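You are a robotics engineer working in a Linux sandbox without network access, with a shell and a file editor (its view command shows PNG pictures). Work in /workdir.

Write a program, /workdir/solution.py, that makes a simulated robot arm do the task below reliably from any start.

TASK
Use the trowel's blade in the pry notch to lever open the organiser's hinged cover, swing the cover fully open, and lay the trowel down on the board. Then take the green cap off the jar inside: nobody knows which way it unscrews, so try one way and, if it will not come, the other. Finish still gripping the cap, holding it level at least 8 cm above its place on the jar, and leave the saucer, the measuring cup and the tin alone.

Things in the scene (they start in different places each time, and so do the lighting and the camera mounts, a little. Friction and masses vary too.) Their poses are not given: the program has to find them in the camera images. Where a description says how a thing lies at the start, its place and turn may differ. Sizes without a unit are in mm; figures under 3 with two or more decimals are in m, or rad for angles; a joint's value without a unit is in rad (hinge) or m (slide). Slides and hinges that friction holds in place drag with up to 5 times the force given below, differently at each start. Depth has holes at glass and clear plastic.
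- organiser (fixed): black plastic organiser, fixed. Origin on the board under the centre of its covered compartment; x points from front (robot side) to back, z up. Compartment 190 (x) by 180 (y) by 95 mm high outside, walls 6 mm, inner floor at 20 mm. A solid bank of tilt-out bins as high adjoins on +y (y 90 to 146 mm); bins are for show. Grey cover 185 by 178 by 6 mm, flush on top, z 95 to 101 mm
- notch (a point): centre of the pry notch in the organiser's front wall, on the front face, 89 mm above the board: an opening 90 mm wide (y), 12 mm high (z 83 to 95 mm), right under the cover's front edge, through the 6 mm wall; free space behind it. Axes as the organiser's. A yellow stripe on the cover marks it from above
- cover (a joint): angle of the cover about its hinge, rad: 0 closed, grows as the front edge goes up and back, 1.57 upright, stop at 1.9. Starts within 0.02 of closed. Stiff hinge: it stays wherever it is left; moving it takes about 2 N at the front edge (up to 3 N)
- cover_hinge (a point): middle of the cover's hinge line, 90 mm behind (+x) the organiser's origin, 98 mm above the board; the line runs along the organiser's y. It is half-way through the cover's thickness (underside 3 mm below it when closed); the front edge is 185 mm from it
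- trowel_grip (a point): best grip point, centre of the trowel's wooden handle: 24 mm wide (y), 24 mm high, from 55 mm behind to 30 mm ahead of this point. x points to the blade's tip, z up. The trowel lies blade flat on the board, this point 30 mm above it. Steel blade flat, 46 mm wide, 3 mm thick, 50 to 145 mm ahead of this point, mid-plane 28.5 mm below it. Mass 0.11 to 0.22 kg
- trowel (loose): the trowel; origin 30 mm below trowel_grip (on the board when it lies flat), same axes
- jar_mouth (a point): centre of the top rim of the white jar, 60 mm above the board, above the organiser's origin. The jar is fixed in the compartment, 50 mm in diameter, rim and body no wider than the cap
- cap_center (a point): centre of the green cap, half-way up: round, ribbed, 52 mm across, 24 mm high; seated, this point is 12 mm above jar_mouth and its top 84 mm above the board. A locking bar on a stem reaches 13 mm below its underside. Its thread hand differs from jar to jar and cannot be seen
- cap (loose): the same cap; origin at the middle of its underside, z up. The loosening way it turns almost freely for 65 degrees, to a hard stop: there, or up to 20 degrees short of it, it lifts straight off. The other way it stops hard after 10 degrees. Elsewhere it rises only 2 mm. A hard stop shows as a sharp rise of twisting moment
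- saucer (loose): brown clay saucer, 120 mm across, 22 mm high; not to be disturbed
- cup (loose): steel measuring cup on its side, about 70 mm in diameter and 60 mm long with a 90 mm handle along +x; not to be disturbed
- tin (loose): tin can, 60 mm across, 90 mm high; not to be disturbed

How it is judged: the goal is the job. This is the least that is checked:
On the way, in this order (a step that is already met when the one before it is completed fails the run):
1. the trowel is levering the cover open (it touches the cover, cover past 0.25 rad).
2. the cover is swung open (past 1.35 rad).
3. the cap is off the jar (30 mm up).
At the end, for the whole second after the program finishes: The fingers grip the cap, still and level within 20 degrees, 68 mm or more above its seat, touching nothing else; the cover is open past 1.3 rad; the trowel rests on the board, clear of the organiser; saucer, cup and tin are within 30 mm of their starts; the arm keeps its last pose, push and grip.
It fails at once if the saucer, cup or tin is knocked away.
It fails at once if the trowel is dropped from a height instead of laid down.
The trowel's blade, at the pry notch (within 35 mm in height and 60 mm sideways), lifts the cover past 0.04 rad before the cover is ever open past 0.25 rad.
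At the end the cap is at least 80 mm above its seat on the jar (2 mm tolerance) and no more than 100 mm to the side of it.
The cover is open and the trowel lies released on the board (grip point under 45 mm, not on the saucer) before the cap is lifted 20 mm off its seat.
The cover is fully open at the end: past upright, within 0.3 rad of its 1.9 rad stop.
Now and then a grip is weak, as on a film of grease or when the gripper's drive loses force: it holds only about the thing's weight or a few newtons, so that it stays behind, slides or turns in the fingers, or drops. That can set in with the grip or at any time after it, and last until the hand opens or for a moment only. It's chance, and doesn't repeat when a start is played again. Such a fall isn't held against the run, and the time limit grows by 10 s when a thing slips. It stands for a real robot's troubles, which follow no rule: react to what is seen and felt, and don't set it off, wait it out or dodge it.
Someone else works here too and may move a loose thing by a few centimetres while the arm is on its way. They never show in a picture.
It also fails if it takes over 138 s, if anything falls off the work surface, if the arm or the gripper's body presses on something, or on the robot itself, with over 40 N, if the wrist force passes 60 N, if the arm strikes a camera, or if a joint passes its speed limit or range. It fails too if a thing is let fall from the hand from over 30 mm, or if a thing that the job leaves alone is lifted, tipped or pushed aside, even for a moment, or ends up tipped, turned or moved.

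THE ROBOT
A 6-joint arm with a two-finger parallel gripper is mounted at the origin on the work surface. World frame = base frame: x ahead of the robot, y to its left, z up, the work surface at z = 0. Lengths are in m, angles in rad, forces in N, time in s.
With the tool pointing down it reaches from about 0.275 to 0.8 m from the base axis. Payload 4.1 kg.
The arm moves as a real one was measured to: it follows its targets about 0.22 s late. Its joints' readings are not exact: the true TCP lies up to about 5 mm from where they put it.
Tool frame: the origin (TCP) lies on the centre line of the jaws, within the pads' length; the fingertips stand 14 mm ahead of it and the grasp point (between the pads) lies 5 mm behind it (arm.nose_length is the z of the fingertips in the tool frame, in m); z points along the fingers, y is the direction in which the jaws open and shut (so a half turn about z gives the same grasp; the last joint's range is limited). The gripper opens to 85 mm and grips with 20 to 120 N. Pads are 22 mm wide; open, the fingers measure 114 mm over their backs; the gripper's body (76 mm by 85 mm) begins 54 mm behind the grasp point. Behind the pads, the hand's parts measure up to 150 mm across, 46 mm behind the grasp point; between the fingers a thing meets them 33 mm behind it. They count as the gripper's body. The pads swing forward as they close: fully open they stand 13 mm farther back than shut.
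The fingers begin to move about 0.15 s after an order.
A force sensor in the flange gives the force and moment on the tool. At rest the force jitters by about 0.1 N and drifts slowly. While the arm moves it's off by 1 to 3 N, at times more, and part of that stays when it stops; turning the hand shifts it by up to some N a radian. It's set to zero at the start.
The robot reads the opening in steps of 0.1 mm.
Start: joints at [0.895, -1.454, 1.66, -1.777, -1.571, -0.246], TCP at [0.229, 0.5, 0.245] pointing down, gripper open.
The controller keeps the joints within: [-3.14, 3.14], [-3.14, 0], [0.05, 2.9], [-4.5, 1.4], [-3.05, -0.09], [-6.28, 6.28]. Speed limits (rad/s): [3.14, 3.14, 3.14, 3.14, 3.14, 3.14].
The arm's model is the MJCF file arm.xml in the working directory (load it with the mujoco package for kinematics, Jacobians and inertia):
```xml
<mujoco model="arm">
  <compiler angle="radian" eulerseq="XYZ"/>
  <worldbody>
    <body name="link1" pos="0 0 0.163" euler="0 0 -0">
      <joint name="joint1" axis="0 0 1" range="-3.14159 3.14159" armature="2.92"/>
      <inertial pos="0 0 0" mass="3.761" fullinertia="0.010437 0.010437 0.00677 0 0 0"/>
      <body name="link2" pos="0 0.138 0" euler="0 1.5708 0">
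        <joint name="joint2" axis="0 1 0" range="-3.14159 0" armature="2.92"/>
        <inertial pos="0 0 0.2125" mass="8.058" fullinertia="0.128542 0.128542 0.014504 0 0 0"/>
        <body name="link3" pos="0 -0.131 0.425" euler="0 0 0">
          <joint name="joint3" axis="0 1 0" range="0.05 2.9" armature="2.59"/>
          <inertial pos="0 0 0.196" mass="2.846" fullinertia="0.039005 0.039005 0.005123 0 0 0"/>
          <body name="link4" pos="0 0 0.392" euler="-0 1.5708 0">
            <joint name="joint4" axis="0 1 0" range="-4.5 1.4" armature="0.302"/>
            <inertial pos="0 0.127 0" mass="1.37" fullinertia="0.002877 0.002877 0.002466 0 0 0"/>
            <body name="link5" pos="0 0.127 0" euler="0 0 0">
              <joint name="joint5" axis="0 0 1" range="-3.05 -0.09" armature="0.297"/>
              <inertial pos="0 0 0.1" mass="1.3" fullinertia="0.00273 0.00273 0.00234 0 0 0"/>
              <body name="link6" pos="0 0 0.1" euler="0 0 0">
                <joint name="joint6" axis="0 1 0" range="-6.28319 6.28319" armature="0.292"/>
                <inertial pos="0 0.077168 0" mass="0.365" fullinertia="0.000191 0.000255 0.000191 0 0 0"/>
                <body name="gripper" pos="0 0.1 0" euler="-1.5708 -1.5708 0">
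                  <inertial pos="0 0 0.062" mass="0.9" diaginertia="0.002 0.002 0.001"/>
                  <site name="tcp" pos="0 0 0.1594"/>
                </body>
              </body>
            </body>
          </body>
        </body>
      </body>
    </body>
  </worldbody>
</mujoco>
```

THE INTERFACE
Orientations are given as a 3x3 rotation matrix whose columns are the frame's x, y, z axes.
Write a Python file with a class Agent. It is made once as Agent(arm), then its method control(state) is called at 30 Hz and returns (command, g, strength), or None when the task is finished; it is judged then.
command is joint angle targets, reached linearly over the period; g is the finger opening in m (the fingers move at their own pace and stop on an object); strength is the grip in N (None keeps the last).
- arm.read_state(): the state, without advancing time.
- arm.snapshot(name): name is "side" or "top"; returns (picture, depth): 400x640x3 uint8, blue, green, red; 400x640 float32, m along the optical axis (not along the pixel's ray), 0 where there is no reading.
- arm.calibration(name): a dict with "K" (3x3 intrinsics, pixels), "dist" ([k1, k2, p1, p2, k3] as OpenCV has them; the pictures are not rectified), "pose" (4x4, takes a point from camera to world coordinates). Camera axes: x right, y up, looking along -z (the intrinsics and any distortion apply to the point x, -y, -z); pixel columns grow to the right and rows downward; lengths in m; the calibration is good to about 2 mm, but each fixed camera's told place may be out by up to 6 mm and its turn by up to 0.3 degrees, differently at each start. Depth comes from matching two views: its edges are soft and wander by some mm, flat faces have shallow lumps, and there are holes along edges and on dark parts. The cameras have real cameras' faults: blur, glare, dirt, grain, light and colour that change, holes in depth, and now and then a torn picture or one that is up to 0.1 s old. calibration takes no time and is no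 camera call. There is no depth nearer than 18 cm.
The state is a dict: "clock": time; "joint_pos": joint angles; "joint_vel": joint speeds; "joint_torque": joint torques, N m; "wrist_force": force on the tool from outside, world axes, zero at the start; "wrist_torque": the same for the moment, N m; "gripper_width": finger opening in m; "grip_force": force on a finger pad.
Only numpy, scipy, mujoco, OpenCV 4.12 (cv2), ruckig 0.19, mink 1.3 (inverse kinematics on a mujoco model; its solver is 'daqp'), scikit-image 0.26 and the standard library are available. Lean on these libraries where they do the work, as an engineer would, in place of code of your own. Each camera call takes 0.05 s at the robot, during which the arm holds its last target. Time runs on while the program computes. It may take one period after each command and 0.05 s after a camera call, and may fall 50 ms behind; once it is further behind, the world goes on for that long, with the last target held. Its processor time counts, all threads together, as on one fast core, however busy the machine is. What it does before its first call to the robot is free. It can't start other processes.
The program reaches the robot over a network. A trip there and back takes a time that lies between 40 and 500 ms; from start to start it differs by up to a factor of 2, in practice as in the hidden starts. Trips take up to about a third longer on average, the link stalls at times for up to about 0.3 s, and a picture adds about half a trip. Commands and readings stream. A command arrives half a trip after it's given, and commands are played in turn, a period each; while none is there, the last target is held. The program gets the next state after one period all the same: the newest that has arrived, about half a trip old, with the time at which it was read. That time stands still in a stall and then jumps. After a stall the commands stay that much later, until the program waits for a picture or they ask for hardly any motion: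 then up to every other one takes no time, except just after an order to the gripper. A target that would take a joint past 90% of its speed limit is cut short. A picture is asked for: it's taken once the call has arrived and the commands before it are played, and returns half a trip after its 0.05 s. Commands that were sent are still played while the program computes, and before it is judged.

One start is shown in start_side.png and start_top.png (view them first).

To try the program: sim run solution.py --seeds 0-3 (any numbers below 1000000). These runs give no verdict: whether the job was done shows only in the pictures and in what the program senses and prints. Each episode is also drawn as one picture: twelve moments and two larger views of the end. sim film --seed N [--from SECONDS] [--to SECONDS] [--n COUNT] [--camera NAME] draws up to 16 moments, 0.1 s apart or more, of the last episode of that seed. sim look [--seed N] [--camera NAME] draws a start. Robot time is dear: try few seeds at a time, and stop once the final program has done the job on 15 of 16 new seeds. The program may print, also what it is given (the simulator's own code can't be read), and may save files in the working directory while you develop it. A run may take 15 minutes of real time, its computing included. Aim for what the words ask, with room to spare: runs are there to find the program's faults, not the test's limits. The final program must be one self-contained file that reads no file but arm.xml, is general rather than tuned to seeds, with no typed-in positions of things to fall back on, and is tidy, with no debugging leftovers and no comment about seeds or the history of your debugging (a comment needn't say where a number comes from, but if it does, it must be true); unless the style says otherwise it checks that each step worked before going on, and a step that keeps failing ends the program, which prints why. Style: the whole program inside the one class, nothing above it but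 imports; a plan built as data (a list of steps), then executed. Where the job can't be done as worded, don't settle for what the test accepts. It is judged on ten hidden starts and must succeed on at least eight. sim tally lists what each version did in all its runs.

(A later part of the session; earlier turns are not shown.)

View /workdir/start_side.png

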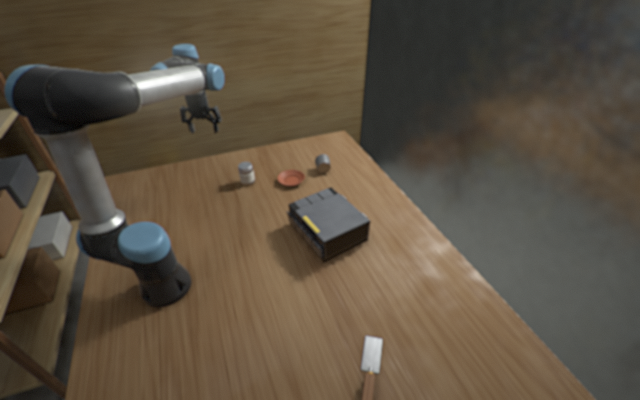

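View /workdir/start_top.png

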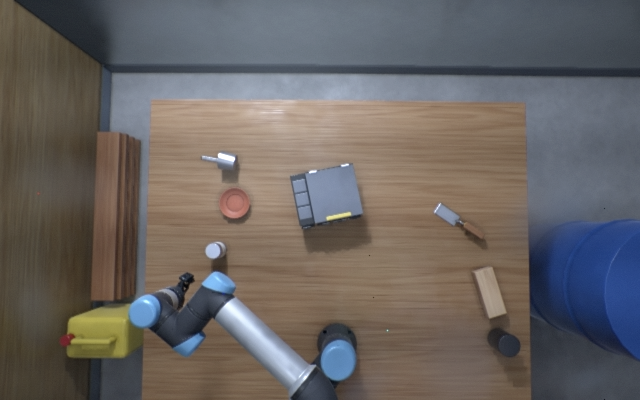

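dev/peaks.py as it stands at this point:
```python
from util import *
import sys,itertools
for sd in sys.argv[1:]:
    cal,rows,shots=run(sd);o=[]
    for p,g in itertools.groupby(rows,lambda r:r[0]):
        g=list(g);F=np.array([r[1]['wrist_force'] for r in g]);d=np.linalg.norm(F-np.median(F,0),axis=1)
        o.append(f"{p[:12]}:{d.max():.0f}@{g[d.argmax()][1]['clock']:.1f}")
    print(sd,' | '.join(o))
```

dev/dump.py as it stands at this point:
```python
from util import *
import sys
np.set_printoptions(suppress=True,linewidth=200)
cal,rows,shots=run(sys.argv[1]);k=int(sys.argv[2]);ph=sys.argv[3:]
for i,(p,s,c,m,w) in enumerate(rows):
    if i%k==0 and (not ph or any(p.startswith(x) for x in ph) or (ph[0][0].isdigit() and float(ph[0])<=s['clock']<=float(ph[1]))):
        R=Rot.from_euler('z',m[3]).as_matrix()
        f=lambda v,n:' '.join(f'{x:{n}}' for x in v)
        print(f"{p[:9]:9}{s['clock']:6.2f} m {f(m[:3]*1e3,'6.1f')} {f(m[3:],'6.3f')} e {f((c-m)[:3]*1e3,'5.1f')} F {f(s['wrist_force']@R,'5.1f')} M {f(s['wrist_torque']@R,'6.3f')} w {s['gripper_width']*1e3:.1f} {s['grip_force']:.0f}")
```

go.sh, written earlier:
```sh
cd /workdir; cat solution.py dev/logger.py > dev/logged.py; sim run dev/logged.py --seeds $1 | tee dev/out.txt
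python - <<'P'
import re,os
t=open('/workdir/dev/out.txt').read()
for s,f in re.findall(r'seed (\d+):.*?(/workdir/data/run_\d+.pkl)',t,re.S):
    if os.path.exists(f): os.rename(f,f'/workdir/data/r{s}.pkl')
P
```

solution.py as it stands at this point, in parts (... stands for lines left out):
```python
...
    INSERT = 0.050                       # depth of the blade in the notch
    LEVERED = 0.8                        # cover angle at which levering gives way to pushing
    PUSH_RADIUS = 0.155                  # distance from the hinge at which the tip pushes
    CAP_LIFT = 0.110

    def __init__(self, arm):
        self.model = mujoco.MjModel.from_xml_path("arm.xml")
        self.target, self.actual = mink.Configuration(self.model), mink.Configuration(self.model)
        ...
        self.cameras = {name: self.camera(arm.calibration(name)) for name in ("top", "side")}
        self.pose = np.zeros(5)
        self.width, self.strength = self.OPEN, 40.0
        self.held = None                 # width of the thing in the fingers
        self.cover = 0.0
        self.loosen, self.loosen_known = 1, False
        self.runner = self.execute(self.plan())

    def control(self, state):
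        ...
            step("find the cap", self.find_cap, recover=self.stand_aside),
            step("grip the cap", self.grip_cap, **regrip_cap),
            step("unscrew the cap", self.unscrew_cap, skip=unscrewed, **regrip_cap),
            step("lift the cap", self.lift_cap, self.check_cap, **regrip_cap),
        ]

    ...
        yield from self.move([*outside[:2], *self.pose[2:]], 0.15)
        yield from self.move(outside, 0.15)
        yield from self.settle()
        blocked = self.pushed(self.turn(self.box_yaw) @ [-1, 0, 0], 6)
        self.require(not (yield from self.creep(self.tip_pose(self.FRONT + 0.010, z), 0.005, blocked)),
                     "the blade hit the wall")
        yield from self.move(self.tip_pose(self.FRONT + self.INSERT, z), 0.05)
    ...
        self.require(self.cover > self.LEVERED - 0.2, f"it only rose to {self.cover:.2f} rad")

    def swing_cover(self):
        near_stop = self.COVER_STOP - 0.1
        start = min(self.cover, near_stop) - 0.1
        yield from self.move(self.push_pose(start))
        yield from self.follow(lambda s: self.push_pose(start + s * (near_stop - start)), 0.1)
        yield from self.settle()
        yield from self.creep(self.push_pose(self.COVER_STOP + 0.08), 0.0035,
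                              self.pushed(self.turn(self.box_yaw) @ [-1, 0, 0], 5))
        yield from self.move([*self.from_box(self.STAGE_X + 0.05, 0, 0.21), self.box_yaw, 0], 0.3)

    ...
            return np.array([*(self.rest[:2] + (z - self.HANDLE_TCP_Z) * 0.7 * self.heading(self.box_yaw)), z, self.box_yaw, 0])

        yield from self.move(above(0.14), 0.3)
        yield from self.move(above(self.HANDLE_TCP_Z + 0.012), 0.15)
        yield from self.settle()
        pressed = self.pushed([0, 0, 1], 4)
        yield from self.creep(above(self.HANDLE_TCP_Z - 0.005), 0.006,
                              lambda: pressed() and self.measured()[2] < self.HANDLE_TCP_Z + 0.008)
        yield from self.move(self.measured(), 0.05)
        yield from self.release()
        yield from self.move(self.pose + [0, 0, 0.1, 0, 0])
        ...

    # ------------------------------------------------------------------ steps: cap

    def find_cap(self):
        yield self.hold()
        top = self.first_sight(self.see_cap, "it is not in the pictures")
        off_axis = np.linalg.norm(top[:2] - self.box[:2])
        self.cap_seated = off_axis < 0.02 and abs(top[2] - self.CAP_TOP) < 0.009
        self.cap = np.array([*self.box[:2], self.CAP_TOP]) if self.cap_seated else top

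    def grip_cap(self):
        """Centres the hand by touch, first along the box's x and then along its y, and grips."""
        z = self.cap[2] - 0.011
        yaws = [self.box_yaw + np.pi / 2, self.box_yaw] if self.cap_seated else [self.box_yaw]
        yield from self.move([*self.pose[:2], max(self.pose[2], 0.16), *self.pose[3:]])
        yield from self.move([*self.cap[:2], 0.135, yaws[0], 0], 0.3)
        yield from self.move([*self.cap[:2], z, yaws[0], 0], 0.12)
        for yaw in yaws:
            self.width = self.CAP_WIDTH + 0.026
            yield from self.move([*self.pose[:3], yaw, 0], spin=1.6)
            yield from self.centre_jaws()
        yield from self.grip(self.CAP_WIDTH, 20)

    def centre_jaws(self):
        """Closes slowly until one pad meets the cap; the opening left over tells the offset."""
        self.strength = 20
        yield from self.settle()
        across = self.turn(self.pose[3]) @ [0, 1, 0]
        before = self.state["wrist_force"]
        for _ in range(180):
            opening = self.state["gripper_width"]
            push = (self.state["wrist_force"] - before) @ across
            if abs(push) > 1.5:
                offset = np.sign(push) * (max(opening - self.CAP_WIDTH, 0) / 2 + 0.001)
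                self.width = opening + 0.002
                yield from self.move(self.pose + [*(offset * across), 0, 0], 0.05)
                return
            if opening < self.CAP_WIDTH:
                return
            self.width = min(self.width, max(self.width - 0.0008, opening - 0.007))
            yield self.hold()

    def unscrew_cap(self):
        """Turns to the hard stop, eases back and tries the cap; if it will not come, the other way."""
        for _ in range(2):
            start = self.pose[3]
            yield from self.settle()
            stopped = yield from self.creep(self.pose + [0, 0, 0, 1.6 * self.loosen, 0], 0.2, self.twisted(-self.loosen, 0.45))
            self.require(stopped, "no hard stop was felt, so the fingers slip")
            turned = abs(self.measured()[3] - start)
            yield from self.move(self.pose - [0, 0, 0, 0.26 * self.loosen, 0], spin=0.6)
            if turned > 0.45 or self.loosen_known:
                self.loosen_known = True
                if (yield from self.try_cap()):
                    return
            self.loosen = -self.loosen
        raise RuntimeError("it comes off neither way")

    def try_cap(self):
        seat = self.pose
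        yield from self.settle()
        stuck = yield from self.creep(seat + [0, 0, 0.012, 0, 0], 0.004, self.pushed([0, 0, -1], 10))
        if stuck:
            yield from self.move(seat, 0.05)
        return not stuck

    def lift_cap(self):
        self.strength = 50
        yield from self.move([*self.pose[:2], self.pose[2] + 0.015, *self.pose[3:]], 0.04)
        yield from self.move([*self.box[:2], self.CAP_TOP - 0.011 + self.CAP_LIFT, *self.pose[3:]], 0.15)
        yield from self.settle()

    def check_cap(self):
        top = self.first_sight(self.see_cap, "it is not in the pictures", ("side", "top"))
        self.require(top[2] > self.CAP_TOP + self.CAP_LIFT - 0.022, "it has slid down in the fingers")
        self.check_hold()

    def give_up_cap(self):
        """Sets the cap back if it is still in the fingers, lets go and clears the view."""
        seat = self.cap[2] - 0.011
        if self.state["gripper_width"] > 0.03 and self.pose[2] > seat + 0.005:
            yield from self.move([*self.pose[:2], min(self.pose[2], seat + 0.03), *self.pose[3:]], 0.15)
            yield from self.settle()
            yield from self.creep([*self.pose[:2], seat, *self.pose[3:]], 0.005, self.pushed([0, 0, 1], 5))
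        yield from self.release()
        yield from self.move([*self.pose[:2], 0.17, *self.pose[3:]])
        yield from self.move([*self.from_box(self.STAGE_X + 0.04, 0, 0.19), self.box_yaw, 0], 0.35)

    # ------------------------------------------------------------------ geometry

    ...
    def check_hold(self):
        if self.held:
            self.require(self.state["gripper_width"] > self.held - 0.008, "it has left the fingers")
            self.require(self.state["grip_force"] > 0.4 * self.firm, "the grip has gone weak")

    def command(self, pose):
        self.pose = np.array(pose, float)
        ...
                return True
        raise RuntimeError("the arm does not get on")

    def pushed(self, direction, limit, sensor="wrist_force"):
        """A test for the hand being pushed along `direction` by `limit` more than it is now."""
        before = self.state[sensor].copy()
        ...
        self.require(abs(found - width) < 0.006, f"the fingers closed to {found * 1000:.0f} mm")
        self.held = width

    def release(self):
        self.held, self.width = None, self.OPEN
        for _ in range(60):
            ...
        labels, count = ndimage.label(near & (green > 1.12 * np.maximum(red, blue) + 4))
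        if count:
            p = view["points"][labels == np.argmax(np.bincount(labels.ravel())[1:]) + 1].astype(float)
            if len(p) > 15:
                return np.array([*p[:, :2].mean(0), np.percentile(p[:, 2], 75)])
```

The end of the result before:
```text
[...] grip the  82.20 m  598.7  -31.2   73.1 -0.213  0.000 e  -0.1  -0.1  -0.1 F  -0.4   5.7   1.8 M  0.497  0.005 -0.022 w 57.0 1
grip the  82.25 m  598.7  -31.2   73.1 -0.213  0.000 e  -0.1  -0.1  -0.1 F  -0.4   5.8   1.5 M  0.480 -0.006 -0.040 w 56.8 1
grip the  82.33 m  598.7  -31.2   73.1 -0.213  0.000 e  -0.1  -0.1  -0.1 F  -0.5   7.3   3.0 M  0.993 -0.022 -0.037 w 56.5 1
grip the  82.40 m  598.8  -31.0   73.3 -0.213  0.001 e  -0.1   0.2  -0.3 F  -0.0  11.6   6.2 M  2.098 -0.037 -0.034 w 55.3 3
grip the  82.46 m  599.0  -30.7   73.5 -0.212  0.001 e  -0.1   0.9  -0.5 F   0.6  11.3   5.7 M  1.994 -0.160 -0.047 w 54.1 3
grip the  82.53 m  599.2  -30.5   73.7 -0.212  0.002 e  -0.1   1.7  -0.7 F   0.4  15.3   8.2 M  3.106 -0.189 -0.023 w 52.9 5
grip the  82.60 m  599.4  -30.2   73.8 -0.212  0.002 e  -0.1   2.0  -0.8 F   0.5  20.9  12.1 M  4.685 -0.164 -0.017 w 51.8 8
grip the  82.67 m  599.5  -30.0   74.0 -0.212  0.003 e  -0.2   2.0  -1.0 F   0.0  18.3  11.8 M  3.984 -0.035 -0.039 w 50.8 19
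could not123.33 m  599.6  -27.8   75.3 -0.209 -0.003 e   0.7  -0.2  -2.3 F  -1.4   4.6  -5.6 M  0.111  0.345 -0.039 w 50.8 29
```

```bash
cd /workdir; cat > dev/ed.py <<'E'
s=open('/workdir/solution.py').read()
def rep(a,b):
    global s
    assert s.count(a)==1,(s.count(a),a)
    s=s.replace(a,b)
def between(a,b,new):
    global s
    i=s.index(a);j=s.index(b,i);s=s[:i]+new+s[j:]
def save(): open('/workdir/solution.py','w').write(s)
E
cat > dev/e1.py <<'E'
from ed import *
rep("near_stop = self.COVER_STOP - 0.1\n","near_stop = self.COVER_STOP - 0.075\n")
rep("self.COVER_STOP + 0.08), 0.0035,","self.COVER_STOP + 0.1), 0.0025,")
rep("self.FRONT + 0.010, z), 0.005, blocked","self.FRONT + 0.008, z), 0.004, blocked")
rep("self.turn(self.box_yaw) @ [-1, 0, 0], 6)","self.turn(self.box_yaw) @ [-1, 0, 0], 5)")
between("        yield from self.move(above(self.HANDLE_TCP_Z + 0.012)","        yield from self.move(self.measured()",'''        yield from self.move(above(self.HANDLE_TCP_Z + 0.007), 0.15)
        yield from self.settle()
        yield from self.creep(self.pose - [0, 0, 0.012, 0, 0], 0.0025, self.pushed([0, 0, 1], 3))
''')
rep("        self.loosen, self.loosen_known = 1, False\n","        self.jar = None                  # its axis as found by touch\n        self.loosen, self.loosen_known = 1, False\n")
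rep("        self.held = None                 # width of the thing in the fingers\n","        self.held = None                 # width of the thing in the fingers\n        self.weak_ticks = 0\n")
rep("    CAP_LIFT = 0.110\n","    CAP_LIFT = 0.110\n    WRIST_ARM = 0.26                     # lever from the TCP to where the wrist moment is taken\n")
rep('''step("lift the cap", self.lift_cap, self.check_cap,''','''step("lift the cap", self.lift_cap, self.check_hold,''')
between("    def find_cap(self)","    def give_up_cap",'''    def find_cap(self):
        yield self.hold()
        self.cap = self.first_sight(self.see_cap, "it is not in the pictures", ("top",) * 3)
        self.cap_seated = np.linalg.norm(self.cap[:2] - self.box[:2]) < 0.015 and abs(self.cap[2] - self.CAP_TOP) < 0.009
        if self.cap_seated:
            self.cap = np.array([*(self.box[:2] if self.jar is None else self.jar), self.CAP_TOP])

    def grip_cap(self):
        """Centres the hand by touch, first along the box's x and then along its y, and grips."""
        yaws = [self.box_yaw + np.pi / 2, self.box_yaw] if self.cap_seated and self.jar is None else [self.box_yaw]
        yield from self.move([*self.pose[:2], max(self.pose[2], 0.16), *self.pose[3:]])
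        yield from self.move([*self.cap[:2], 0.135, yaws[0], 0], 0.3)
        yield from self.move([*self.cap[:2], self.cap[2] - 0.011, yaws[0], 0], 0.12)
        for yaw in yaws:
            self.width = self.CAP_WIDTH + 0.024
            yield from self.move([*self.pose[:3], yaw, 0], spin=1.6)
            yield from self.centre_jaws()
        yield from self.grip(self.CAP_WIDTH, 20)
        if self.cap_seated:
            self.jar = self.pose[:2]

    def centre_jaws(self):
        """Closes slowly until one pad meets the cap; the opening left over tells the offset."""
        self.strength = 20
        yield from self.settle()
        self.unloaded = self.state
        across = self.heading(self.pose[3] + np.pi / 2)
        for _ in range(180):
            opening, push = self.state["gripper_width"], self.side_force() @ across
            if opening < self.CAP_WIDTH:
                return
            if abs(push) > 1.0:
                offset = np.sign(push) * ((opening - self.CAP_WIDTH) / 2 + 0.002)
                yield from self.move(self.pose + [*(offset * across), 0, 0, 0], 0.05)
                return
            self.width = min(self.width, max(self.width - 0.0008, opening - 0.007))
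            yield self.hold()

    def unscrew_cap(self):
        """Turns to the hard stop, eases back and tries the cap; if it will not come, the other way."""
        for _ in range(2):
            turned = yield from self.twist_to_stop(self.loosen)
            if turned > 0.45 or self.loosen_known:
                self.loosen_known = True
                yield from self.move(self.pose - [0, 0, 0, 0.25 * self.loosen, 0], spin=0.6)
                if (yield from self.try_cap()):
                    return
            self.loosen = -self.loosen
        raise RuntimeError("it comes off neither way")

    def twist_to_stop(self, sense):
        """Turns until the moment rises, giving way to the cap's push across the jaws; returns the angle."""
        start = self.pose[3]
        for _ in range(450):
            now, pose = self.measured(), self.pose.copy()
            turned = (now[3] - start) * sense
            moment = -sense * (self.state["wrist_torque"] - self.unloaded["wrist_torque"])[2]
            if moment > 0.45:
                return turned
            if turned > 1.7:
                break
            across = self.heading(now[3] + np.pi / 2)
            push = self.side_force() @ across
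            if abs(push) > 3 and abs(moment) < 0.25:
                relief = (now - pose)[:2] @ across + np.sign(push) * 0.001 + push / 10000
                pose[:2] += np.clip(relief, -0.0003, 0.0003) * across
            pose[3] += sense * np.clip(0.16 - (pose[3] - now[3]) * sense, 0, 0.5 * self.DT)
            yield self.command(pose)
        raise RuntimeError("no hard stop was felt, so the fingers slip")

    def try_cap(self):
        seat = self.pose
        yield from self.settle()
        stuck = yield from self.creep(seat + [0, 0, 0.010, 0, 0], 0.004, self.pushed([0, 0, -1], 12, self.unloaded))
        if stuck:
            yield from self.move(seat, 0.05)
        return not stuck

    def lift_cap(self):
        yield from self.move(self.pose + [0, 0, 0.015, 0, 0], 0.04)
        self.strength = 50
        yield from self.move([*self.box[:2], self.CAP_TOP - 0.011 + self.CAP_LIFT, *self.pose[3:]], 0.15)
        yield from self.settle()

''')
rep('''            self.require(self.state["grip_force"] > 0.4 * self.firm, "the grip has gone weak")
''','''            self.weak_ticks = self.weak_ticks + 1 if self.state["grip_force"] < 0.4 * self.firm else 0
            self.require(self.weak_ticks < 10, "the grip has gone weak")
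''')
between("    def pushed(self","    def release",'''    def pushed(self, direction, limit, since=None):
        """A test for the hand being pushed along `direction` by `limit` more than now, or than `since`."""
        before = (since or self.state)["wrist_force"]
        return lambda: (self.state["wrist_force"] - before) @ direction > limit

    def side_force(self):
        """Level force on the fingers, from the wrist moment, which drifts less than the force reading."""
        moment = self.state["wrist_torque"] - self.unloaded["wrist_torque"]
        return np.array([-moment[1], moment[0]]) / self.WRIST_ARM

    def grip(self, width, strength):
        self.width, self.strength, self.firm = 0.0, strength, strength
        steady = 0
        for _ in range(75):
            yield self.hold()
            found = self.state["gripper_width"]
            steady = steady + 1 if self.state["grip_force"] > 0.7 * strength and abs(found - width) < 0.005 else 0
            if steady > 4:
                self.held = width
                return
        raise RuntimeError(f"the fingers closed to {found * 1000:.0f} mm with {self.state['grip_force']:.0f} N")

''')
rep('''            if len(p) > 15:
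                return np.array([*p[:, :2].mean(0), np.percentile(p[:, 2], 75)])''','''            if len(p) > 30:
                eye, top = view["cam"]["t"], np.percentile(p[:, 2], 65)
                return (eye + (p - eye) * (top - eye[2]) / (p[:, 2:] - eye[2])).mean(0)''')
save()
E
cd dev; python e1.py; cd ..; bash dev/go.sh 3-5; python dev/peaks.py 3 4 5
```

```text
seed 3: ran (75.88 s, 0.06 s of it while the program computed)
  peaks (forces smoothed over 0.04 s; joint_speed as a share of its limit): {'wrist_N': 29.06, 'joint_speed': 0.62}; upsets: ['trowel was moved 25 mm at 4.1 s']
  printed:
    /workdir/data/run_46423826.pkl
      0.0 s  find the organiser
      1.1 s  find the trowel
      1.8 s  pick up the trowel
            see_handle_again [ 0.4505 -0.3101  0.0435  1.2545]
      9.5 s  carry it to the notch
            see_blade_reach 0.1413
     12.7 s  feel the cover's height
     17.5 s  slide the blade in
     24.2 s  lever the cover
            see_cover 0.7947
     29.6 s  swing the cover open
            see_cover 1.9142
     40.1 s  lay the trowel down
            see_trowel [ 0.3209 -0.2362  0.0429  0.0433]
     49.0 s  find the cap
            see_cap [ 0.5391 -0.0145  0.0815]
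     49.7 s  grip the cap
     60.6 s  unscrew the cap
     71.7 s  lift the cap
     74.1 s  done
seed 4: ran (69.55 s)
  peaks (forces smoothed over 0.04 s; joint_speed as a share of its limit): {'wrist_N': 27.51, 'joint_speed': 0.6}
  printed:
    /workdir/data/run_45420378.pkl
      0.0 s  find the organiser
      0.9 s  find the trowel
      1.4 s  pick up the trowel
            see_handle_again [ 0.4611 -0.3331  0.0435  1.8784]
      8.8 s  carry it to the notch
            see_blade_reach 0.1346
     12.6 s  feel the cover's height
     17.0 s  slide the blade in
     23.1 s  lever the cover
            see_cover 0.7873
     28.3 s  swing the cover open
            see_cover 1.9092
     37.0 s  lay the trowel down
            see_trowel [ 0.3258 -0.2002  0.0432 -0.2026]
     45.5 s  find the cap
            see_cap [ 0.5977 -0.0258  0.0823]
     46.0 s  grip the cap
     56.0 s  unscrew the cap
     65.6 s  lift the cap
     68.0 s  done
seed 5: ran (78.15 s, 0.05 s of it while the program computed)
  peaks (forces smoothed over 0.04 s; joint_speed as a share of its limit): {'wrist_N': 27.73, 'joint_speed': 0.66}
  printed:
    /workdir/data/run_44135357.pkl
      0.0 s  find the organiser
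      1.0 s  find the trowel
      1.6 s  pick up the trowel
            see_handle_again [ 0.4667 -0.5148  0.0433  1.4712]
      9.7 s  carry it to the notch
            see_blade_reach 0.1316
     14.1 s  feel the cover's height
     18.8 s  slide the blade in
     25.2 s  lever the cover
            see_cover 0.7913
     30.4 s  swing the cover open
            see_cover 1.9021
     38.6 s  lay the trowel down
            see_trowel [ 0.2925 -0.0605  0.0431 -0.1387]
     47.0 s  find the cap
            see_cap [0.5538 0.1327 0.0815]
     47.5 s  grip the cap
     57.7 s  unscrew the cap
     58.1 s  could not unscrew the cap: the grip has gone weak
     60.5 s  find the cap
            see_cap [0.5484 0.134  0.0762]
     61.1 s  grip the cap
     66.4 s  unscrew the cap
     74.0 s  lift the cap
     76.5 s  done
seed 3 drawn, picture: /workdir/pics/film_21_3.png
seed 4 drawn, picture: /workdir/pics/film_21_4.png
seed 5 drawn, picture: /workdir/pics/film_21_5.png
3 run
3 find the org:0@0.0 | find the tro:0@0.0 | pick up the :6@8.4 | carry it to :2@10.8 | feel the cov:3@17.4 | slide the bl:3@17.5 | lever the co:5@28.8 | swing the co:26@38.8 | lay the trow:26@45.9 | find the cap:0@48.4 | grip the cap:13@60.4 | unscrew the :7@60.6 | lift the cap:2@73.4 | done:0@74.1
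4 find the org:0@0.0 | find the tro:0@0.0 | pick up the :7@7.8 | carry it to :6@12.1 | feel the cov:3@16.7 | slide the bl:2@17.0 | lever the co:7@27.2 | swing the co:25@35.8 | lay the trow:26@42.5 | find the cap:0@45.0 | grip the cap:16@55.7 | unscrew the :12@57.2 | lift the cap:1@67.0 | done:0@68.0
5 find the org:0@0.0 | find the tro:0@0.0 | pick up the :6@8.6 | carry it to :4@13.4 | feel the cov:5@18.4 | slide the bl:5@18.8 | lever the co:7@25.6 | swing the co:22@37.2 | lay the trow:27@43.9 | find the cap:0@46.4 | grip the cap:8@53.1 | unscrew the :3@57.7 | could not un:2@60.4 | find the cap:0@60.5 | grip the cap:3@66.3 | unscrew the :7@69.9 | lift the cap:1@75.2 | done:0@76.5
```

View /workdir/pics/film_21_5.png

```bash
cd /workdir; python dev/dump.py 5 2 56.3 58.8; python dev/dump.py 3 6 60 74; python dev/dump.py 3 6 43 47.2
```

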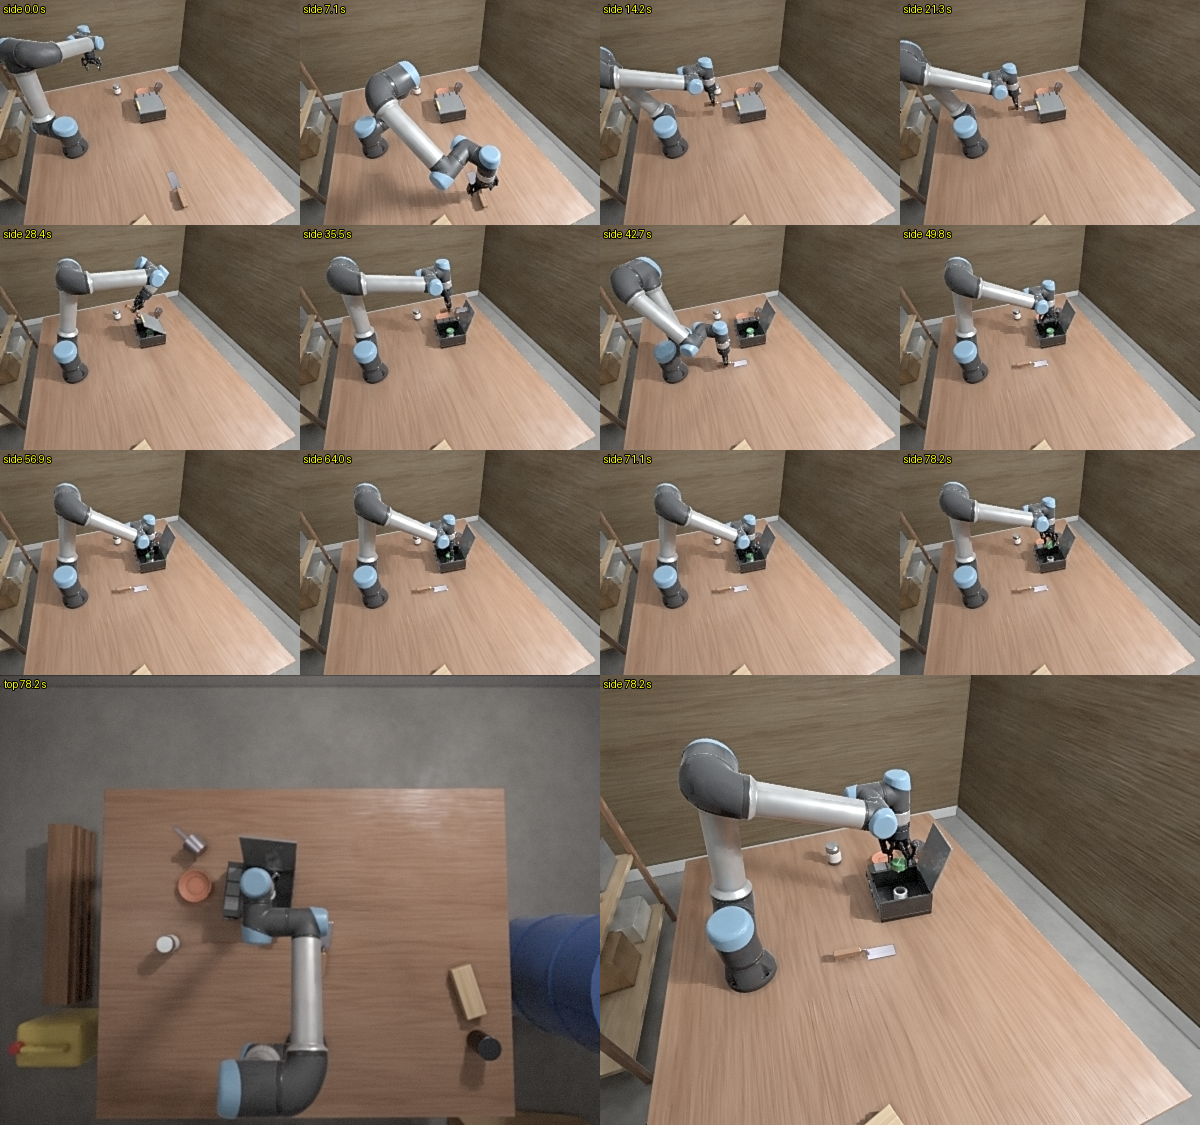

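```text
grip the  56.33 m  550.0  133.3   73.0 -0.111  0.000 e  -0.0   0.0  -0.0 F   3.5  -1.2   0.3 M -0.060 -0.214 -0.089 w 68.7 0
grip the  56.41 m  550.0  133.3   73.0 -0.111 -0.000 e  -0.0   0.0   0.0 F   3.5  -1.3   0.3 M -0.051 -0.202 -0.097 w 66.7 0
grip the  56.47 m  550.0  133.3   73.0 -0.111  0.000 e  -0.0   0.0  -0.0 F   3.5  -1.2   0.4 M -0.049 -0.214 -0.094 w 65.7 0
grip the  56.52 m  550.0  133.3   73.0 -0.111 -0.000 e   0.0  -0.0   0.0 F   3.6  -1.5   0.3 M -0.049 -0.205 -0.098 w 64.5 0
grip the  56.60 m  550.0  133.3   73.0 -0.111 -0.000 e  -0.0   0.0   0.0 F   3.5  -1.0   0.5 M -0.062 -0.215 -0.106 w 62.8 0
grip the  56.64 m  550.0  133.3   73.0 -0.111 -0.000 e  -0.0   0.0   0.0 F   3.7  -1.2   0.5 M -0.068 -0.225 -0.096 w 62.1 0
grip the  56.74 m  550.0  133.3   73.0 -0.111 -0.000 e  -0.0   0.0   0.0 F   3.7  -1.1   0.5 M -0.068 -0.217 -0.096 w 61.9 0
grip the  56.80 m  550.0  133.3   73.0 -0.111 -0.000 e  -0.0   0.0   0.0 F   3.6  -1.2   0.3 M -0.060 -0.210 -0.096 w 61.9 0
grip the  56.88 m  550.0  133.3   73.0 -0.111 -0.000 e  -0.0   0.0   0.0 F   3.8  -1.1   0.6 M -0.062 -0.232 -0.092 w 61.3 0
grip the  56.91 m  550.0  133.3   73.0 -0.111  0.000 e  -0.0   0.0  -0.0 F   3.7  -1.4   0.3 M -0.054 -0.212 -0.092 w 60.6 0
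grip the  57.00 m  550.0  133.3   73.0 -0.111 -0.000 e  -0.0   0.0   0.0 F   3.8  -1.3   0.5 M -0.051 -0.210 -0.105 w 58.8 0
grip the  57.06 m  550.0  133.3   73.0 -0.111 -0.000 e  -0.0   0.0   0.0 F   3.6  -1.3   0.5 M -0.046 -0.217 -0.105 w 57.6 0
grip the  57.13 m  550.0  133.3   73.0 -0.111 -0.000 e  -0.0   0.0   0.0 F   3.8  -1.1   0.4 M -0.059 -0.218 -0.112 w 55.9 0
grip the  57.21 m  550.0  133.3   73.0 -0.111 -0.000 e  -0.0   0.0   0.0 F   3.7  -0.9   0.4 M -0.051 -0.223 -0.088 w 55.0 0
grip the  57.27 m  550.0  133.3   73.0 -0.111  0.000 e  -0.0   0.0  -0.0 F   3.6  -1.1   0.3 M -0.050 -0.215 -0.105 w 54.9 0
grip the  57.33 m  550.0  133.3   73.0 -0.111 -0.000 e  -0.0   0.0   0.0 F   3.7  -1.2   0.4 M -0.067 -0.216 -0.094 w 54.9 0
grip the  57.40 m  550.0  133.3   73.0 -0.111  0.000 e  -0.0   0.0  -0.0 F   3.6  -1.2   0.5 M -0.056 -0.198 -0.089 w 54.4 0
grip the  57.48 m  550.0  133.3   73.0 -0.111 -0.000 e   0.0  -0.0   0.0 F   3.7  -1.2   0.2 M -0.049 -0.202 -0.102 w 53.2 0
grip the  57.54 m  550.0  133.3   73.0 -0.111  0.000 e  -0.0  -0.0  -0.0 F   1.7  -1.0   5.9 M -0.087  0.239 -0.089 w 51.8 7
grip the  57.61 m  550.2  133.3   73.2 -0.111  0.001 e  -0.1  -0.0  -0.2 F   2.8  -0.9   3.2 M -0.035 -0.023 -0.104 w 51.3 20
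grip the  57.67 m  550.2  133.3   73.2 -0.111  0.001 e  -0.1  -0.0  -0.2 F   2.8  -0.8   3.4 M -0.041 -0.066 -0.117 w 51.3 20
unscrew t 57.74 m  550.2  133.3   73.2 -0.111  0.001 e  -0.1  -0.0  -0.2 F   3.6  -0.7   2.3 M  0.003 -0.229 -0.093 w 51.3 21
unscrew t 57.81 m  550.1  133.3   73.2 -0.111  0.000 e  -0.1  -0.0  -0.2 F   3.3  -0.9  -0.1 M -0.044 -0.220 -0.093 w 51.6 12
unscrew t 57.87 m  550.0  133.3   73.0 -0.111  0.000 e  -0.0  -0.0  -0.0 F   3.5  -1.0   0.5 M -0.043 -0.211 -0.090 w 52.0 3
unscrew t 57.94 m  550.0  133.3   73.0 -0.111  0.000 e  -0.0   0.0  -0.0 F   3.4  -1.1   0.6 M -0.038 -0.186 -0.090 w 52.0 3
unscrew t 58.01 m  550.0  133.3   73.0 -0.111  0.000 e  -0.0   0.0  -0.0 F   3.6  -0.9   0.4 M -0.038 -0.186 -0.112 w 52.0 3
unscrew t 58.07 m  550.0  133.3   73.0 -0.111  0.000 e  -0.0  -0.0  -0.0 F   3.3  -0.9   0.4 M -0.032 -0.195 -0.081 w 52.0 3
could not 58.14 m  550.0  133.3   73.0 -0.110  0.000 e  -0.0  -0.0  -0.0 F   3.6  -0.9   0.3 M -0.033 -0.211 -0.103 w 52.0 2
could not 58.21 m  550.0  133.3   73.0 -0.101  0.000 e  -0.0  -0.0  -0.0 F   3.0  -1.2   0.2 M -0.035 -0.213 -0.099 w 52.0 2
could not 58.27 m  550.0  133.3   73.0 -0.086  0.000 e  -0.0   0.0  -0.0 F   3.0  -0.9   0.3 M -0.046 -0.205 -0.087 w 52.0 2
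could not 58.33 m  550.0  133.3   73.0 -0.063  0.000 e  -0.0   0.0  -0.0 F   3.4  -0.8  -0.0 M -0.036 -0.205 -0.096 w 52.0 2
could not 58.40 m  550.0  133.3   73.0 -0.036  0.000 e  -0.0   0.0  -0.0 F   3.1  -0.6   0.2 M -0.060 -0.212 -0.099 w 52.0 2
could not 58.48 m  550.0  133.3   73.0 -0.005  0.000 e  -0.0   0.0  -0.0 F   3.5  -1.2  -0.0 M -0.063 -0.183 -0.066 w 52.0 2
could not 58.53 m  550.0  133.3   73.0  0.013  0.000 e  -0.0   0.0  -0.0 F   3.0  -1.1  -0.3 M -0.064 -0.181 -0.075 w 52.0 2
could not 58.61 m  550.0  133.3   73.0  0.029 -0.000 e  -0.0   0.0   0.0 F   2.9  -1.4   0.7 M -0.071 -0.171 -0.074 w 52.0 2
could not 58.67 m  550.0  133.3   73.0  0.037 -0.000 e   0.0  -0.0   0.0 F   3.0  -1.6   0.5 M -0.081 -0.176 -0.044 w 55.5 0
could not 58.72 m  550.0  133.3   73.0  0.042 -0.000 e   0.0   0.0   0.4 F   2.9  -1.6   0.2 M -0.084 -0.150 -0.057 w 62.7 0
could not 58.80 m  550.0  133.3   73.0  0.046 -0.000 e  -0.0   0.0   3.0 F   2.8  -1.4   0.3 M -0.073 -0.157 -0.057 w 74.4 0
grip the  60.16 m  540.9  -12.5   73.1  0.033  0.000 e   0.0  -2.5  -0.1 F   0.1  -3.3   1.2 M -0.448  0.079 -0.025 w 54.9 1
grip the  60.33 m  541.1  -13.0   73.4  0.033  0.001 e  -0.1  -3.1  -0.4 F  -1.0  -7.6   3.6 M -1.649  0.371 -0.056 w 53.1 3
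unscrew t 60.57 m  541.2  -13.5   73.7  0.033  0.001 e  -0.2  -2.3  -0.7 F  -2.4  -8.2   7.8 M -1.857  0.669 -0.059 w 51.3 19
unscrew t 60.75 m  541.4  -14.3   73.7  0.033  0.002 e  -0.4  -0.8  -0.7 F   0.1   0.7   8.8 M  0.373  0.111 -0.008 w 51.3 20
unscrew t 60.96 m  541.5  -15.7   73.7  0.033  0.002 e  -0.5   0.6  -0.7 F   0.2   0.4   8.9 M  0.393  0.000 -0.005 w 51.3 19
unscrew t 61.15 m  541.5  -15.9   73.7  0.047  0.002 e  -0.5   0.8  -0.7 F  -0.5  -1.7   8.1 M -0.154  0.119 -0.030 w 51.3 19
unscrew t 61.36 m  541.4  -15.5   73.7  0.122  0.002 e  -0.5   0.4  -0.7 F  -0.5  -1.7   7.9 M -0.237  0.148 -0.022 w 51.3 19
unscrew t 61.55 m  541.4  -15.3   73.7  0.176  0.002 e  -0.5   0.2  -0.7 F  -0.7  -1.9   8.3 M -0.213  0.128 -0.050 w 51.3 19
unscrew t 61.77 m  541.4  -15.3   73.7  0.204  0.002 e  -0.5   0.2  -0.7 F  -0.3  -1.3   7.9 M -0.180  0.131 -0.040 w 51.3 19
unscrew t 61.95 m  541.4  -15.2   73.7  0.257  0.002 e  -0.5   0.1  -0.7 F   0.1  -0.5   8.7 M  0.082  0.125 -0.592 w 51.3 19
unscrew t 62.16 m  541.5  -15.1   73.6  0.317  0.002 e  -0.5   0.1  -0.6 F  -0.7  -0.5   6.7 M  0.144  0.241 -0.742 w 51.1 20
unscrew t 62.35 m  541.4  -15.2   73.5  0.351  0.001 e  -0.4   0.1  -0.5 F  -2.8  -0.4   6.1 M  0.145  0.598 -0.764 w 51.1 20
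unscrew t 62.56 m  541.3  -15.2   73.5  0.378  0.001 e  -0.3   0.1  -0.5 F  -0.2  -0.3   5.5 M  0.151 -0.059 -0.707 w 51.0 20
unscrew t 62.75 m  541.3  -15.2   73.4  0.322  0.001 e  -0.3   0.1  -0.4 F   0.3  -0.9   5.0 M -0.013  0.004  0.020 w 51.0 21
unscrew t 62.97 m  541.3  -15.2   73.5  0.233  0.001 e  -0.3   0.1  -0.5 F  -0.2  -1.1   5.6 M -0.029  0.014  0.008 w 51.0 21
unscrew t 63.17 m  541.3  -15.2   73.5  0.202  0.001 e  -0.3   0.1  -0.5 F   0.1  -1.4   5.6 M -0.039  0.006  0.016 w 51.0 21
unscrew t 63.37 m  541.3  -15.2   73.4  0.171  0.001 e  -0.3   0.1  -0.4 F   0.2  -1.2   5.3 M -0.053 -0.005  0.007 w 51.0 21
unscrew t 63.57 m  541.3  -15.2   73.5  0.104  0.001 e  -0.3   0.1  -0.5 F   0.5  -1.3   5.1 M -0.044 -0.004  0.018 w 51.0 21
unscrew t 63.76 m  541.3  -15.2   73.5  0.057  0.001 e  -0.3   0.1  -0.5 F   0.8  -1.6   4.9 M -0.078 -0.011  0.005 w 51.0 21
unscrew t 63.96 m  541.3  -15.2   73.5  0.022  0.001 e  -0.3   0.1  -0.5 F   0.5  -1.2   4.8 M -0.091 -0.014  0.007 w 51.0 21
unscrew t 64.16 m  541.3  -15.2   73.4 -0.034  0.001 e  -0.3   0.1  -0.4 F   1.3  -1.9   5.5 M -0.089 -0.043  0.013 w 51.0 21
unscrew t 64.35 m  541.3  -15.2   73.4 -0.083  0.001 e  -0.3   0.1  -0.4 F   1.4  -2.1   5.0 M -0.118 -0.064 -0.003 w 51.0 21
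unscrew t 64.57 m  541.3  -15.2   73.5 -0.126  0.001 e  -0.4   0.1  -0.5 F   0.8  -1.9   5.1 M -0.122 -0.061  0.007 w 51.0 21
unscrew t 64.76 m  541.3  -15.2   73.5 -0.174  0.001 e  -0.4   0.1  -0.5 F   0.8  -1.8   4.6 M -0.135 -0.090  0.006 w 51.0 21
unscrew t 64.97 m  541.3  -15.2   73.5 -0.229  0.001 e  -0.4   0.1  -0.5 F   0.8  -2.2   4.7 M -0.160 -0.109 -0.006 w 51.0 21
unscrew t 65.16 m  541.3  -15.2   73.5 -0.271  0.001 e  -0.4   0.1  -0.5 F   1.0  -2.2   5.2 M -0.152 -0.139 -0.013 w 51.0 21
unscrew t 65.36 m  541.3  -15.2   73.5 -0.319  0.001 e  -0.4   0.1  -0.5 F   1.1  -2.0   4.6 M -0.154 -0.138  0.001 w 51.0 21
unscrew t 65.53 m  541.3  -15.2   73.5 -0.362  0.001 e  -0.4   0.1  -0.5 F   1.3  -2.4   5.1 M -0.154 -0.153 -0.001 w 51.0 21
unscrew t 65.76 m  541.3  -15.2   73.5 -0.414  0.001 e  -0.4   0.2  -0.5 F   2.0  -1.8   4.7 M -0.171 -0.155  0.026 w 51.0 21
unscrew t 65.92 m  541.3  -15.3   73.5 -0.456  0.001 e  -0.4   0.2  -0.5 F   2.0  -2.1   4.8 M -0.164 -0.189  0.000 w 51.0 21
unscrew t 66.16 m  541.3  -15.3   73.5 -0.515  0.001 e  -0.4   0.2  -0.5 F   1.2  -1.9   4.8 M -0.178 -0.189  0.003 w 51.0 21
unscrew t 66.37 m  541.3  -15.3   73.5 -0.565  0.001 e  -0.4   0.2  -0.5 F   1.5  -1.5   4.7 M -0.170 -0.175  0.023 w 51.0 21
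unscrew t 66.56 m  541.3  -15.3   73.5 -0.610  0.001 e  -0.4   0.2  -0.5 F   2.1  -2.0   5.2 M -0.173 -0.206  0.013 w 51.0 21
unscrew t 66.75 m  541.3  -15.3   73.5 -0.659  0.001 e  -0.4   0.2  -0.5 F   1.8  -2.3   5.7 M -0.164 -0.186 -0.005 w 51.0 21
unscrew t 66.96 m  541.3  -15.3   73.5 -0.711  0.001 e  -0.4   0.2  -0.5 F   2.7  -2.1   5.3 M -0.172 -0.189  0.011 w 51.0 21
unscrew t 67.17 m  541.3  -15.3   73.5 -0.759  0.001 e  -0.4   0.2  -0.5 F   2.1  -2.3   5.3 M -0.181 -0.205  0.016 w 51.0 21
unscrew t 67.37 m  541.3  -15.3   73.5 -0.809  0.001 e  -0.4   0.2  -0.5 F   2.2  -2.2   5.7 M -0.155 -0.218  0.021 w 51.0 21
unscrew t 67.57 m  541.3  -15.3   73.5 -0.857  0.001 e  -0.4   0.2  -0.5 F   2.0  -1.6   5.4 M -0.183 -0.209  0.023 w 51.0 21
unscrew t 67.77 m  541.3  -15.3   73.5 -0.903  0.001 e  -0.4   0.2  -0.5 F   2.1  -2.0   5.1 M -0.187 -0.214  0.009 w 51.0 21
unscrew t 67.97 m  541.3  -15.3   73.5 -0.953  0.001 e  -0.4   0.2  -0.5 F   2.3  -1.8   5.6 M -0.087 -0.253 -0.004 w 51.0 21
unscrew t 68.16 m  541.5  -15.2   73.5 -1.000  0.001 e  -0.5   0.1  -0.5 F   3.0  -0.2   4.6 M  0.392 -0.432  0.301 w 51.0 21
unscrew t 68.37 m  541.4  -15.1   73.5 -1.051  0.001 e  -0.5   0.0  -0.5 F   3.2  -0.5   4.4 M  0.280 -0.381  0.987 w 51.0 22
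unscrew t 68.54 m  541.3  -14.8   73.4 -1.094  0.000 e  -0.3  -0.3  -0.4 F  -0.7  -0.9   5.6 M  0.291  0.670  1.329 w 51.0 25
unscrew t 68.76 m  541.3  -14.7   73.4 -1.138  0.000 e  -0.3  -0.4  -0.4 F  -0.5   0.3   5.0 M  0.462  0.643  1.296 w 51.0 27
unscrew t 68.93 m  541.3  -14.8   73.4 -1.136  0.000 e  -0.4  -0.3  -0.4 F   0.8  -0.1   4.5 M  0.532  0.368  0.948 w 51.0 27
unscrew t 69.17 m  541.3  -15.0   73.4 -1.050  0.001 e  -0.3  -0.1  -0.4 F   1.4  -0.5   4.0 M  0.210  0.194 -0.011 w 51.0 26
unscrew t 69.33 m  541.2  -15.1   73.4 -0.973  0.001 e  -0.2   0.0  -0.4 F   1.4  -1.7   4.5 M -0.097  0.113 -0.036 w 51.0 26
unscrew t 69.55 m  541.2  -15.1   73.4 -0.922  0.001 e  -0.2   0.1  -0.4 F   1.3  -2.1   4.3 M -0.084  0.072 -0.037 w 51.0 26
unscrew t 69.75 m  541.2  -15.1   73.4 -0.912  0.001 e  -0.3   0.1  -0.4 F   1.3  -1.5   4.5 M -0.080  0.082 -0.030 w 51.0 26
unscrew t 69.97 m  541.2  -15.1   73.4 -0.910  0.001 e  -0.3   0.1   2.0 F   1.5  -1.8   4.5 M -0.090  0.073 -0.036 w 51.0 26
unscrew t 70.14 m  541.2  -15.2   73.4 -0.910  0.001 e  -0.3   0.1   4.0 F   1.3  -1.7   4.4 M -0.074  0.069 -0.028 w 51.0 26
unscrew t 70.35 m  541.1  -15.1   73.4 -0.910  0.000 e  -0.1   0.0   4.0 F   1.9  -1.6   0.1 M  0.005 -0.056 -0.010 w 51.0 26
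unscrew t 70.57 m  540.9  -15.1   75.0 -0.910 -0.000 e   0.0  -0.0   4.0 F   1.4  -1.9  -1.0 M -0.025 -0.011 -0.012 w 51.0 26
unscrew t 70.77 m  540.9  -15.1   76.7 -0.910 -0.000 e   0.0  -0.0   4.0 F   1.8  -2.0  -0.7 M -0.013 -0.003  0.002 w 51.0 26
unscrew t 70.94 m  540.9  -15.1   77.3 -0.910 -0.000 e   0.0  -0.0   4.0 F   1.7  -1.9  -1.2 M -0.015 -0.018 -0.014 w 51.0 26
unscrew t 71.17 m  540.9  -15.1   78.7 -0.910 -0.000 e   0.0  -0.0   4.0 F   1.9  -1.9  -1.1 M -0.013 -0.014 -0.011 w 51.0 26
unscrew t 71.35 m  540.9  -15.1   80.1 -0.910 -0.000 e   0.0  -0.0   2.9 F   1.5  -2.3  -1.7 M -0.025 -0.024 -0.009 w 51.0 26
unscrew t 71.56 m  540.9  -15.1   81.1 -0.910 -0.000 e   0.0  -0.0   1.9 F   1.6  -1.9  -1.2 M -0.014 -0.002 -0.011 w 51.0 26
lift the  71.77 m  540.9  -15.1   82.2 -0.910 -0.000 e   0.0  -0.0   1.3 F   1.3  -2.2  -1.1 M -0.024 -0.024 -0.009 w 51.0 26
lift the  71.97 m  540.9  -15.1   82.8 -0.910 -0.000 e   0.0  -0.0   5.9 F   1.7  -2.3  -1.0 M -0.043 -0.008 -0.012 w 51.0 26
lift the  72.17 m  540.9  -15.1   82.9 -0.910 -0.000 e   0.0  -0.0  12.9 F   1.7  -2.3  -1.0 M -0.038 -0.016 -0.015 w 51.0 26
lift the  72.37 m  540.9  -15.1   83.6 -0.910 -0.000 e   0.1  -0.0  14.4 F   1.8  -1.9  -1.3 M -0.023 -0.014 -0.026 w 51.0 26
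lift the  72.57 m  540.9  -15.1   87.7 -0.910 -0.000 e   0.0   0.1  13.8 F   1.8  -2.0  -1.2 M -0.030 -0.005 -0.017 w 51.0 26
lift the  72.77 m  541.0  -15.1   93.9 -0.910 -0.000 e  -0.0   0.8  30.4 F   1.5  -2.3  -1.0 M -0.020 -0.010 -0.012 w 51.0 26
lift the  72.97 m  541.0  -15.1   97.1 -0.910 -0.000 e  -0.1   1.8  57.1 F   1.5  -2.1  -1.4 M -0.039 -0.015 -0.004 w 50.1 52
lift the  73.15 m  540.8  -15.0  100.4 -0.910 -0.000 e   0.0   2.5  78.1 F   1.9  -2.4  -1.9 M -0.030 -0.011 -0.016 w 50.1 52
lift the  73.37 m  541.0  -14.4  118.6 -0.910 -0.001 e  -0.1   2.1  64.4 F   2.5  -2.0  -2.0 M -0.026 -0.033 -0.024 w 50.1 52
lift the  73.57 m  541.2  -13.6  145.8 -0.910 -0.000 e  -0.4   1.3  37.2 F   1.6  -2.0  -1.1 M -0.012 -0.019 -0.007 w 50.1 52
lift the  73.72 m  541.3  -13.0  166.2 -0.910  0.000 e  -0.4   0.6  16.8 F   1.9  -2.4  -1.0 M -0.018 -0.011 -0.023 w 50.1 52
lift the  73.93 m  541.0  -12.5  179.6 -0.910  0.000 e  -0.2   0.2   3.4 F   2.0  -2.4  -1.5 M -0.019 -0.007 -0.007 w 50.1 52
lay the t 43.09 m  336.2 -239.3   36.1  0.033 -0.001 e  -3.0  -0.1  -4.1 F   0.6  -1.3  -2.0 M -0.033  0.111 -0.030 w 22.0 118
lay the t 43.27 m  333.8 -239.3   32.9  0.033 -0.000 e  -0.6  -0.1  -0.9 F   0.5  -1.7  -0.7 M -0.014  0.090  0.002 w 22.0 118
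lay the t 43.47 m  333.2 -239.3   32.1  0.033 -0.000 e  -0.0  -0.1  -1.3 F   0.4  -1.8  -1.0 M -0.036  0.080 -0.009 w 22.0 118
lay the t 43.70 m  333.1 -239.3   31.9  0.033 -0.000 e   0.1  -0.1  -2.5 F   0.4  -1.8  -1.3 M -0.020  0.065 -0.005 w 22.0 118
lay the t 43.89 m  333.1 -239.3   31.8  0.033 -0.000 e   0.1  -0.1  -2.5 F   0.4  -1.6  -1.0 M -0.014  0.064 -0.019 w 22.0 118
lay the t 44.09 m  333.1 -239.3   30.9  0.033 -0.000 e   0.1  -0.1  -2.5 F   0.2  -1.6  -1.5 M -0.027  0.068 -0.001 w 22.0 118
lay the t 44.30 m  333.1 -239.3   29.7  0.033 -0.000 e   0.1  -0.1  -2.5 F   0.7  -1.5  -1.3 M -0.023  0.056 -0.013 w 22.0 118
lay the t 44.48 m  333.1 -239.3   29.3  0.033 -0.000 e   0.1  -0.1  -2.5 F   0.4  -1.8  -1.3 M -0.027  0.078 -0.013 w 22.0 118
lay the t 44.69 m  333.1 -239.3   28.5  0.033 -0.000 e   0.1  -0.1  -2.5 F   0.4  -1.5  -1.6 M -0.019  0.076 -0.019 w 22.0 118
lay the t 44.88 m  333.1 -239.3   27.5  0.033 -0.000 e   0.1  -0.1  -2.5 F  -0.1  -1.9  -1.4 M -0.029  0.083 -0.020 w 22.0 118
lay the t 45.06 m  333.1 -239.3   27.0  0.033 -0.000 e   0.1  -0.1  -2.5 F   0.1  -1.8  -1.4 M -0.017  0.088 -0.008 w 22.0 118
lay the t 45.30 m  333.1 -239.3   26.2  0.033 -0.000 e   0.0  -0.0  -2.5 F  -0.0  -1.4   0.8 M  0.075  0.102  0.009 w 22.0 118
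lay the t 45.48 m  333.4 -239.7   25.7  0.033  0.001 e  -0.2   0.3  -0.7 F  -1.8  -0.2  10.4 M  0.455  0.105  0.066 w 22.0 120
lay the t 45.68 m  333.7 -240.0   25.4  0.033  0.002 e  -0.5   0.6   0.7 F  -3.0   0.3  17.5 M  0.689  0.153  0.108 w 22.0 121
lay the t 45.87 m  333.9 -240.2   25.1  0.033  0.002 e  -0.7   0.9   1.0 F  -4.1   1.1  24.4 M  0.928  0.154  0.129 w 22.2 122
lay the t 46.08 m  333.9 -240.1   25.5  0.033  0.002 e  -0.7   0.7   0.6 F   2.0  -2.4   8.9 M -0.143 -0.958 -0.056 w 22.0 120
lay the t 46.28 m  333.4 -239.6   26.0  0.033  0.001 e  -0.2   0.2   0.1 F   0.7  -2.0  -0.2 M -0.026 -0.009 -0.006 w 22.8 80
lay the t 46.48 m  333.2 -239.4   26.0  0.033 -0.000 e  -0.0  -0.0   0.1 F   0.5  -1.7  -0.4 M -0.012 -0.013 -0.031 w 51.6 0
lay the t 46.70 m  333.2 -239.4   26.1  0.033 -0.000 e  -0.0   0.0   5.7 F   0.4  -1.7   0.1 M -0.008 -0.004 -0.021 w 81.9 0
lay the t 46.89 m  333.2 -239.4   26.1  0.033 -0.000 e  -0.0  -0.0  43.8 F   0.6  -1.8  -0.3 M -0.021  0.011 -0.030 w 85.0 0
lay the t 47.10 m  333.2 -239.4   26.2  0.033 -0.000 e   0.0  -0.0  87.9 F   0.4  -1.8  -0.6 M -0.032  0.002 -0.013 w 85.0 0
```

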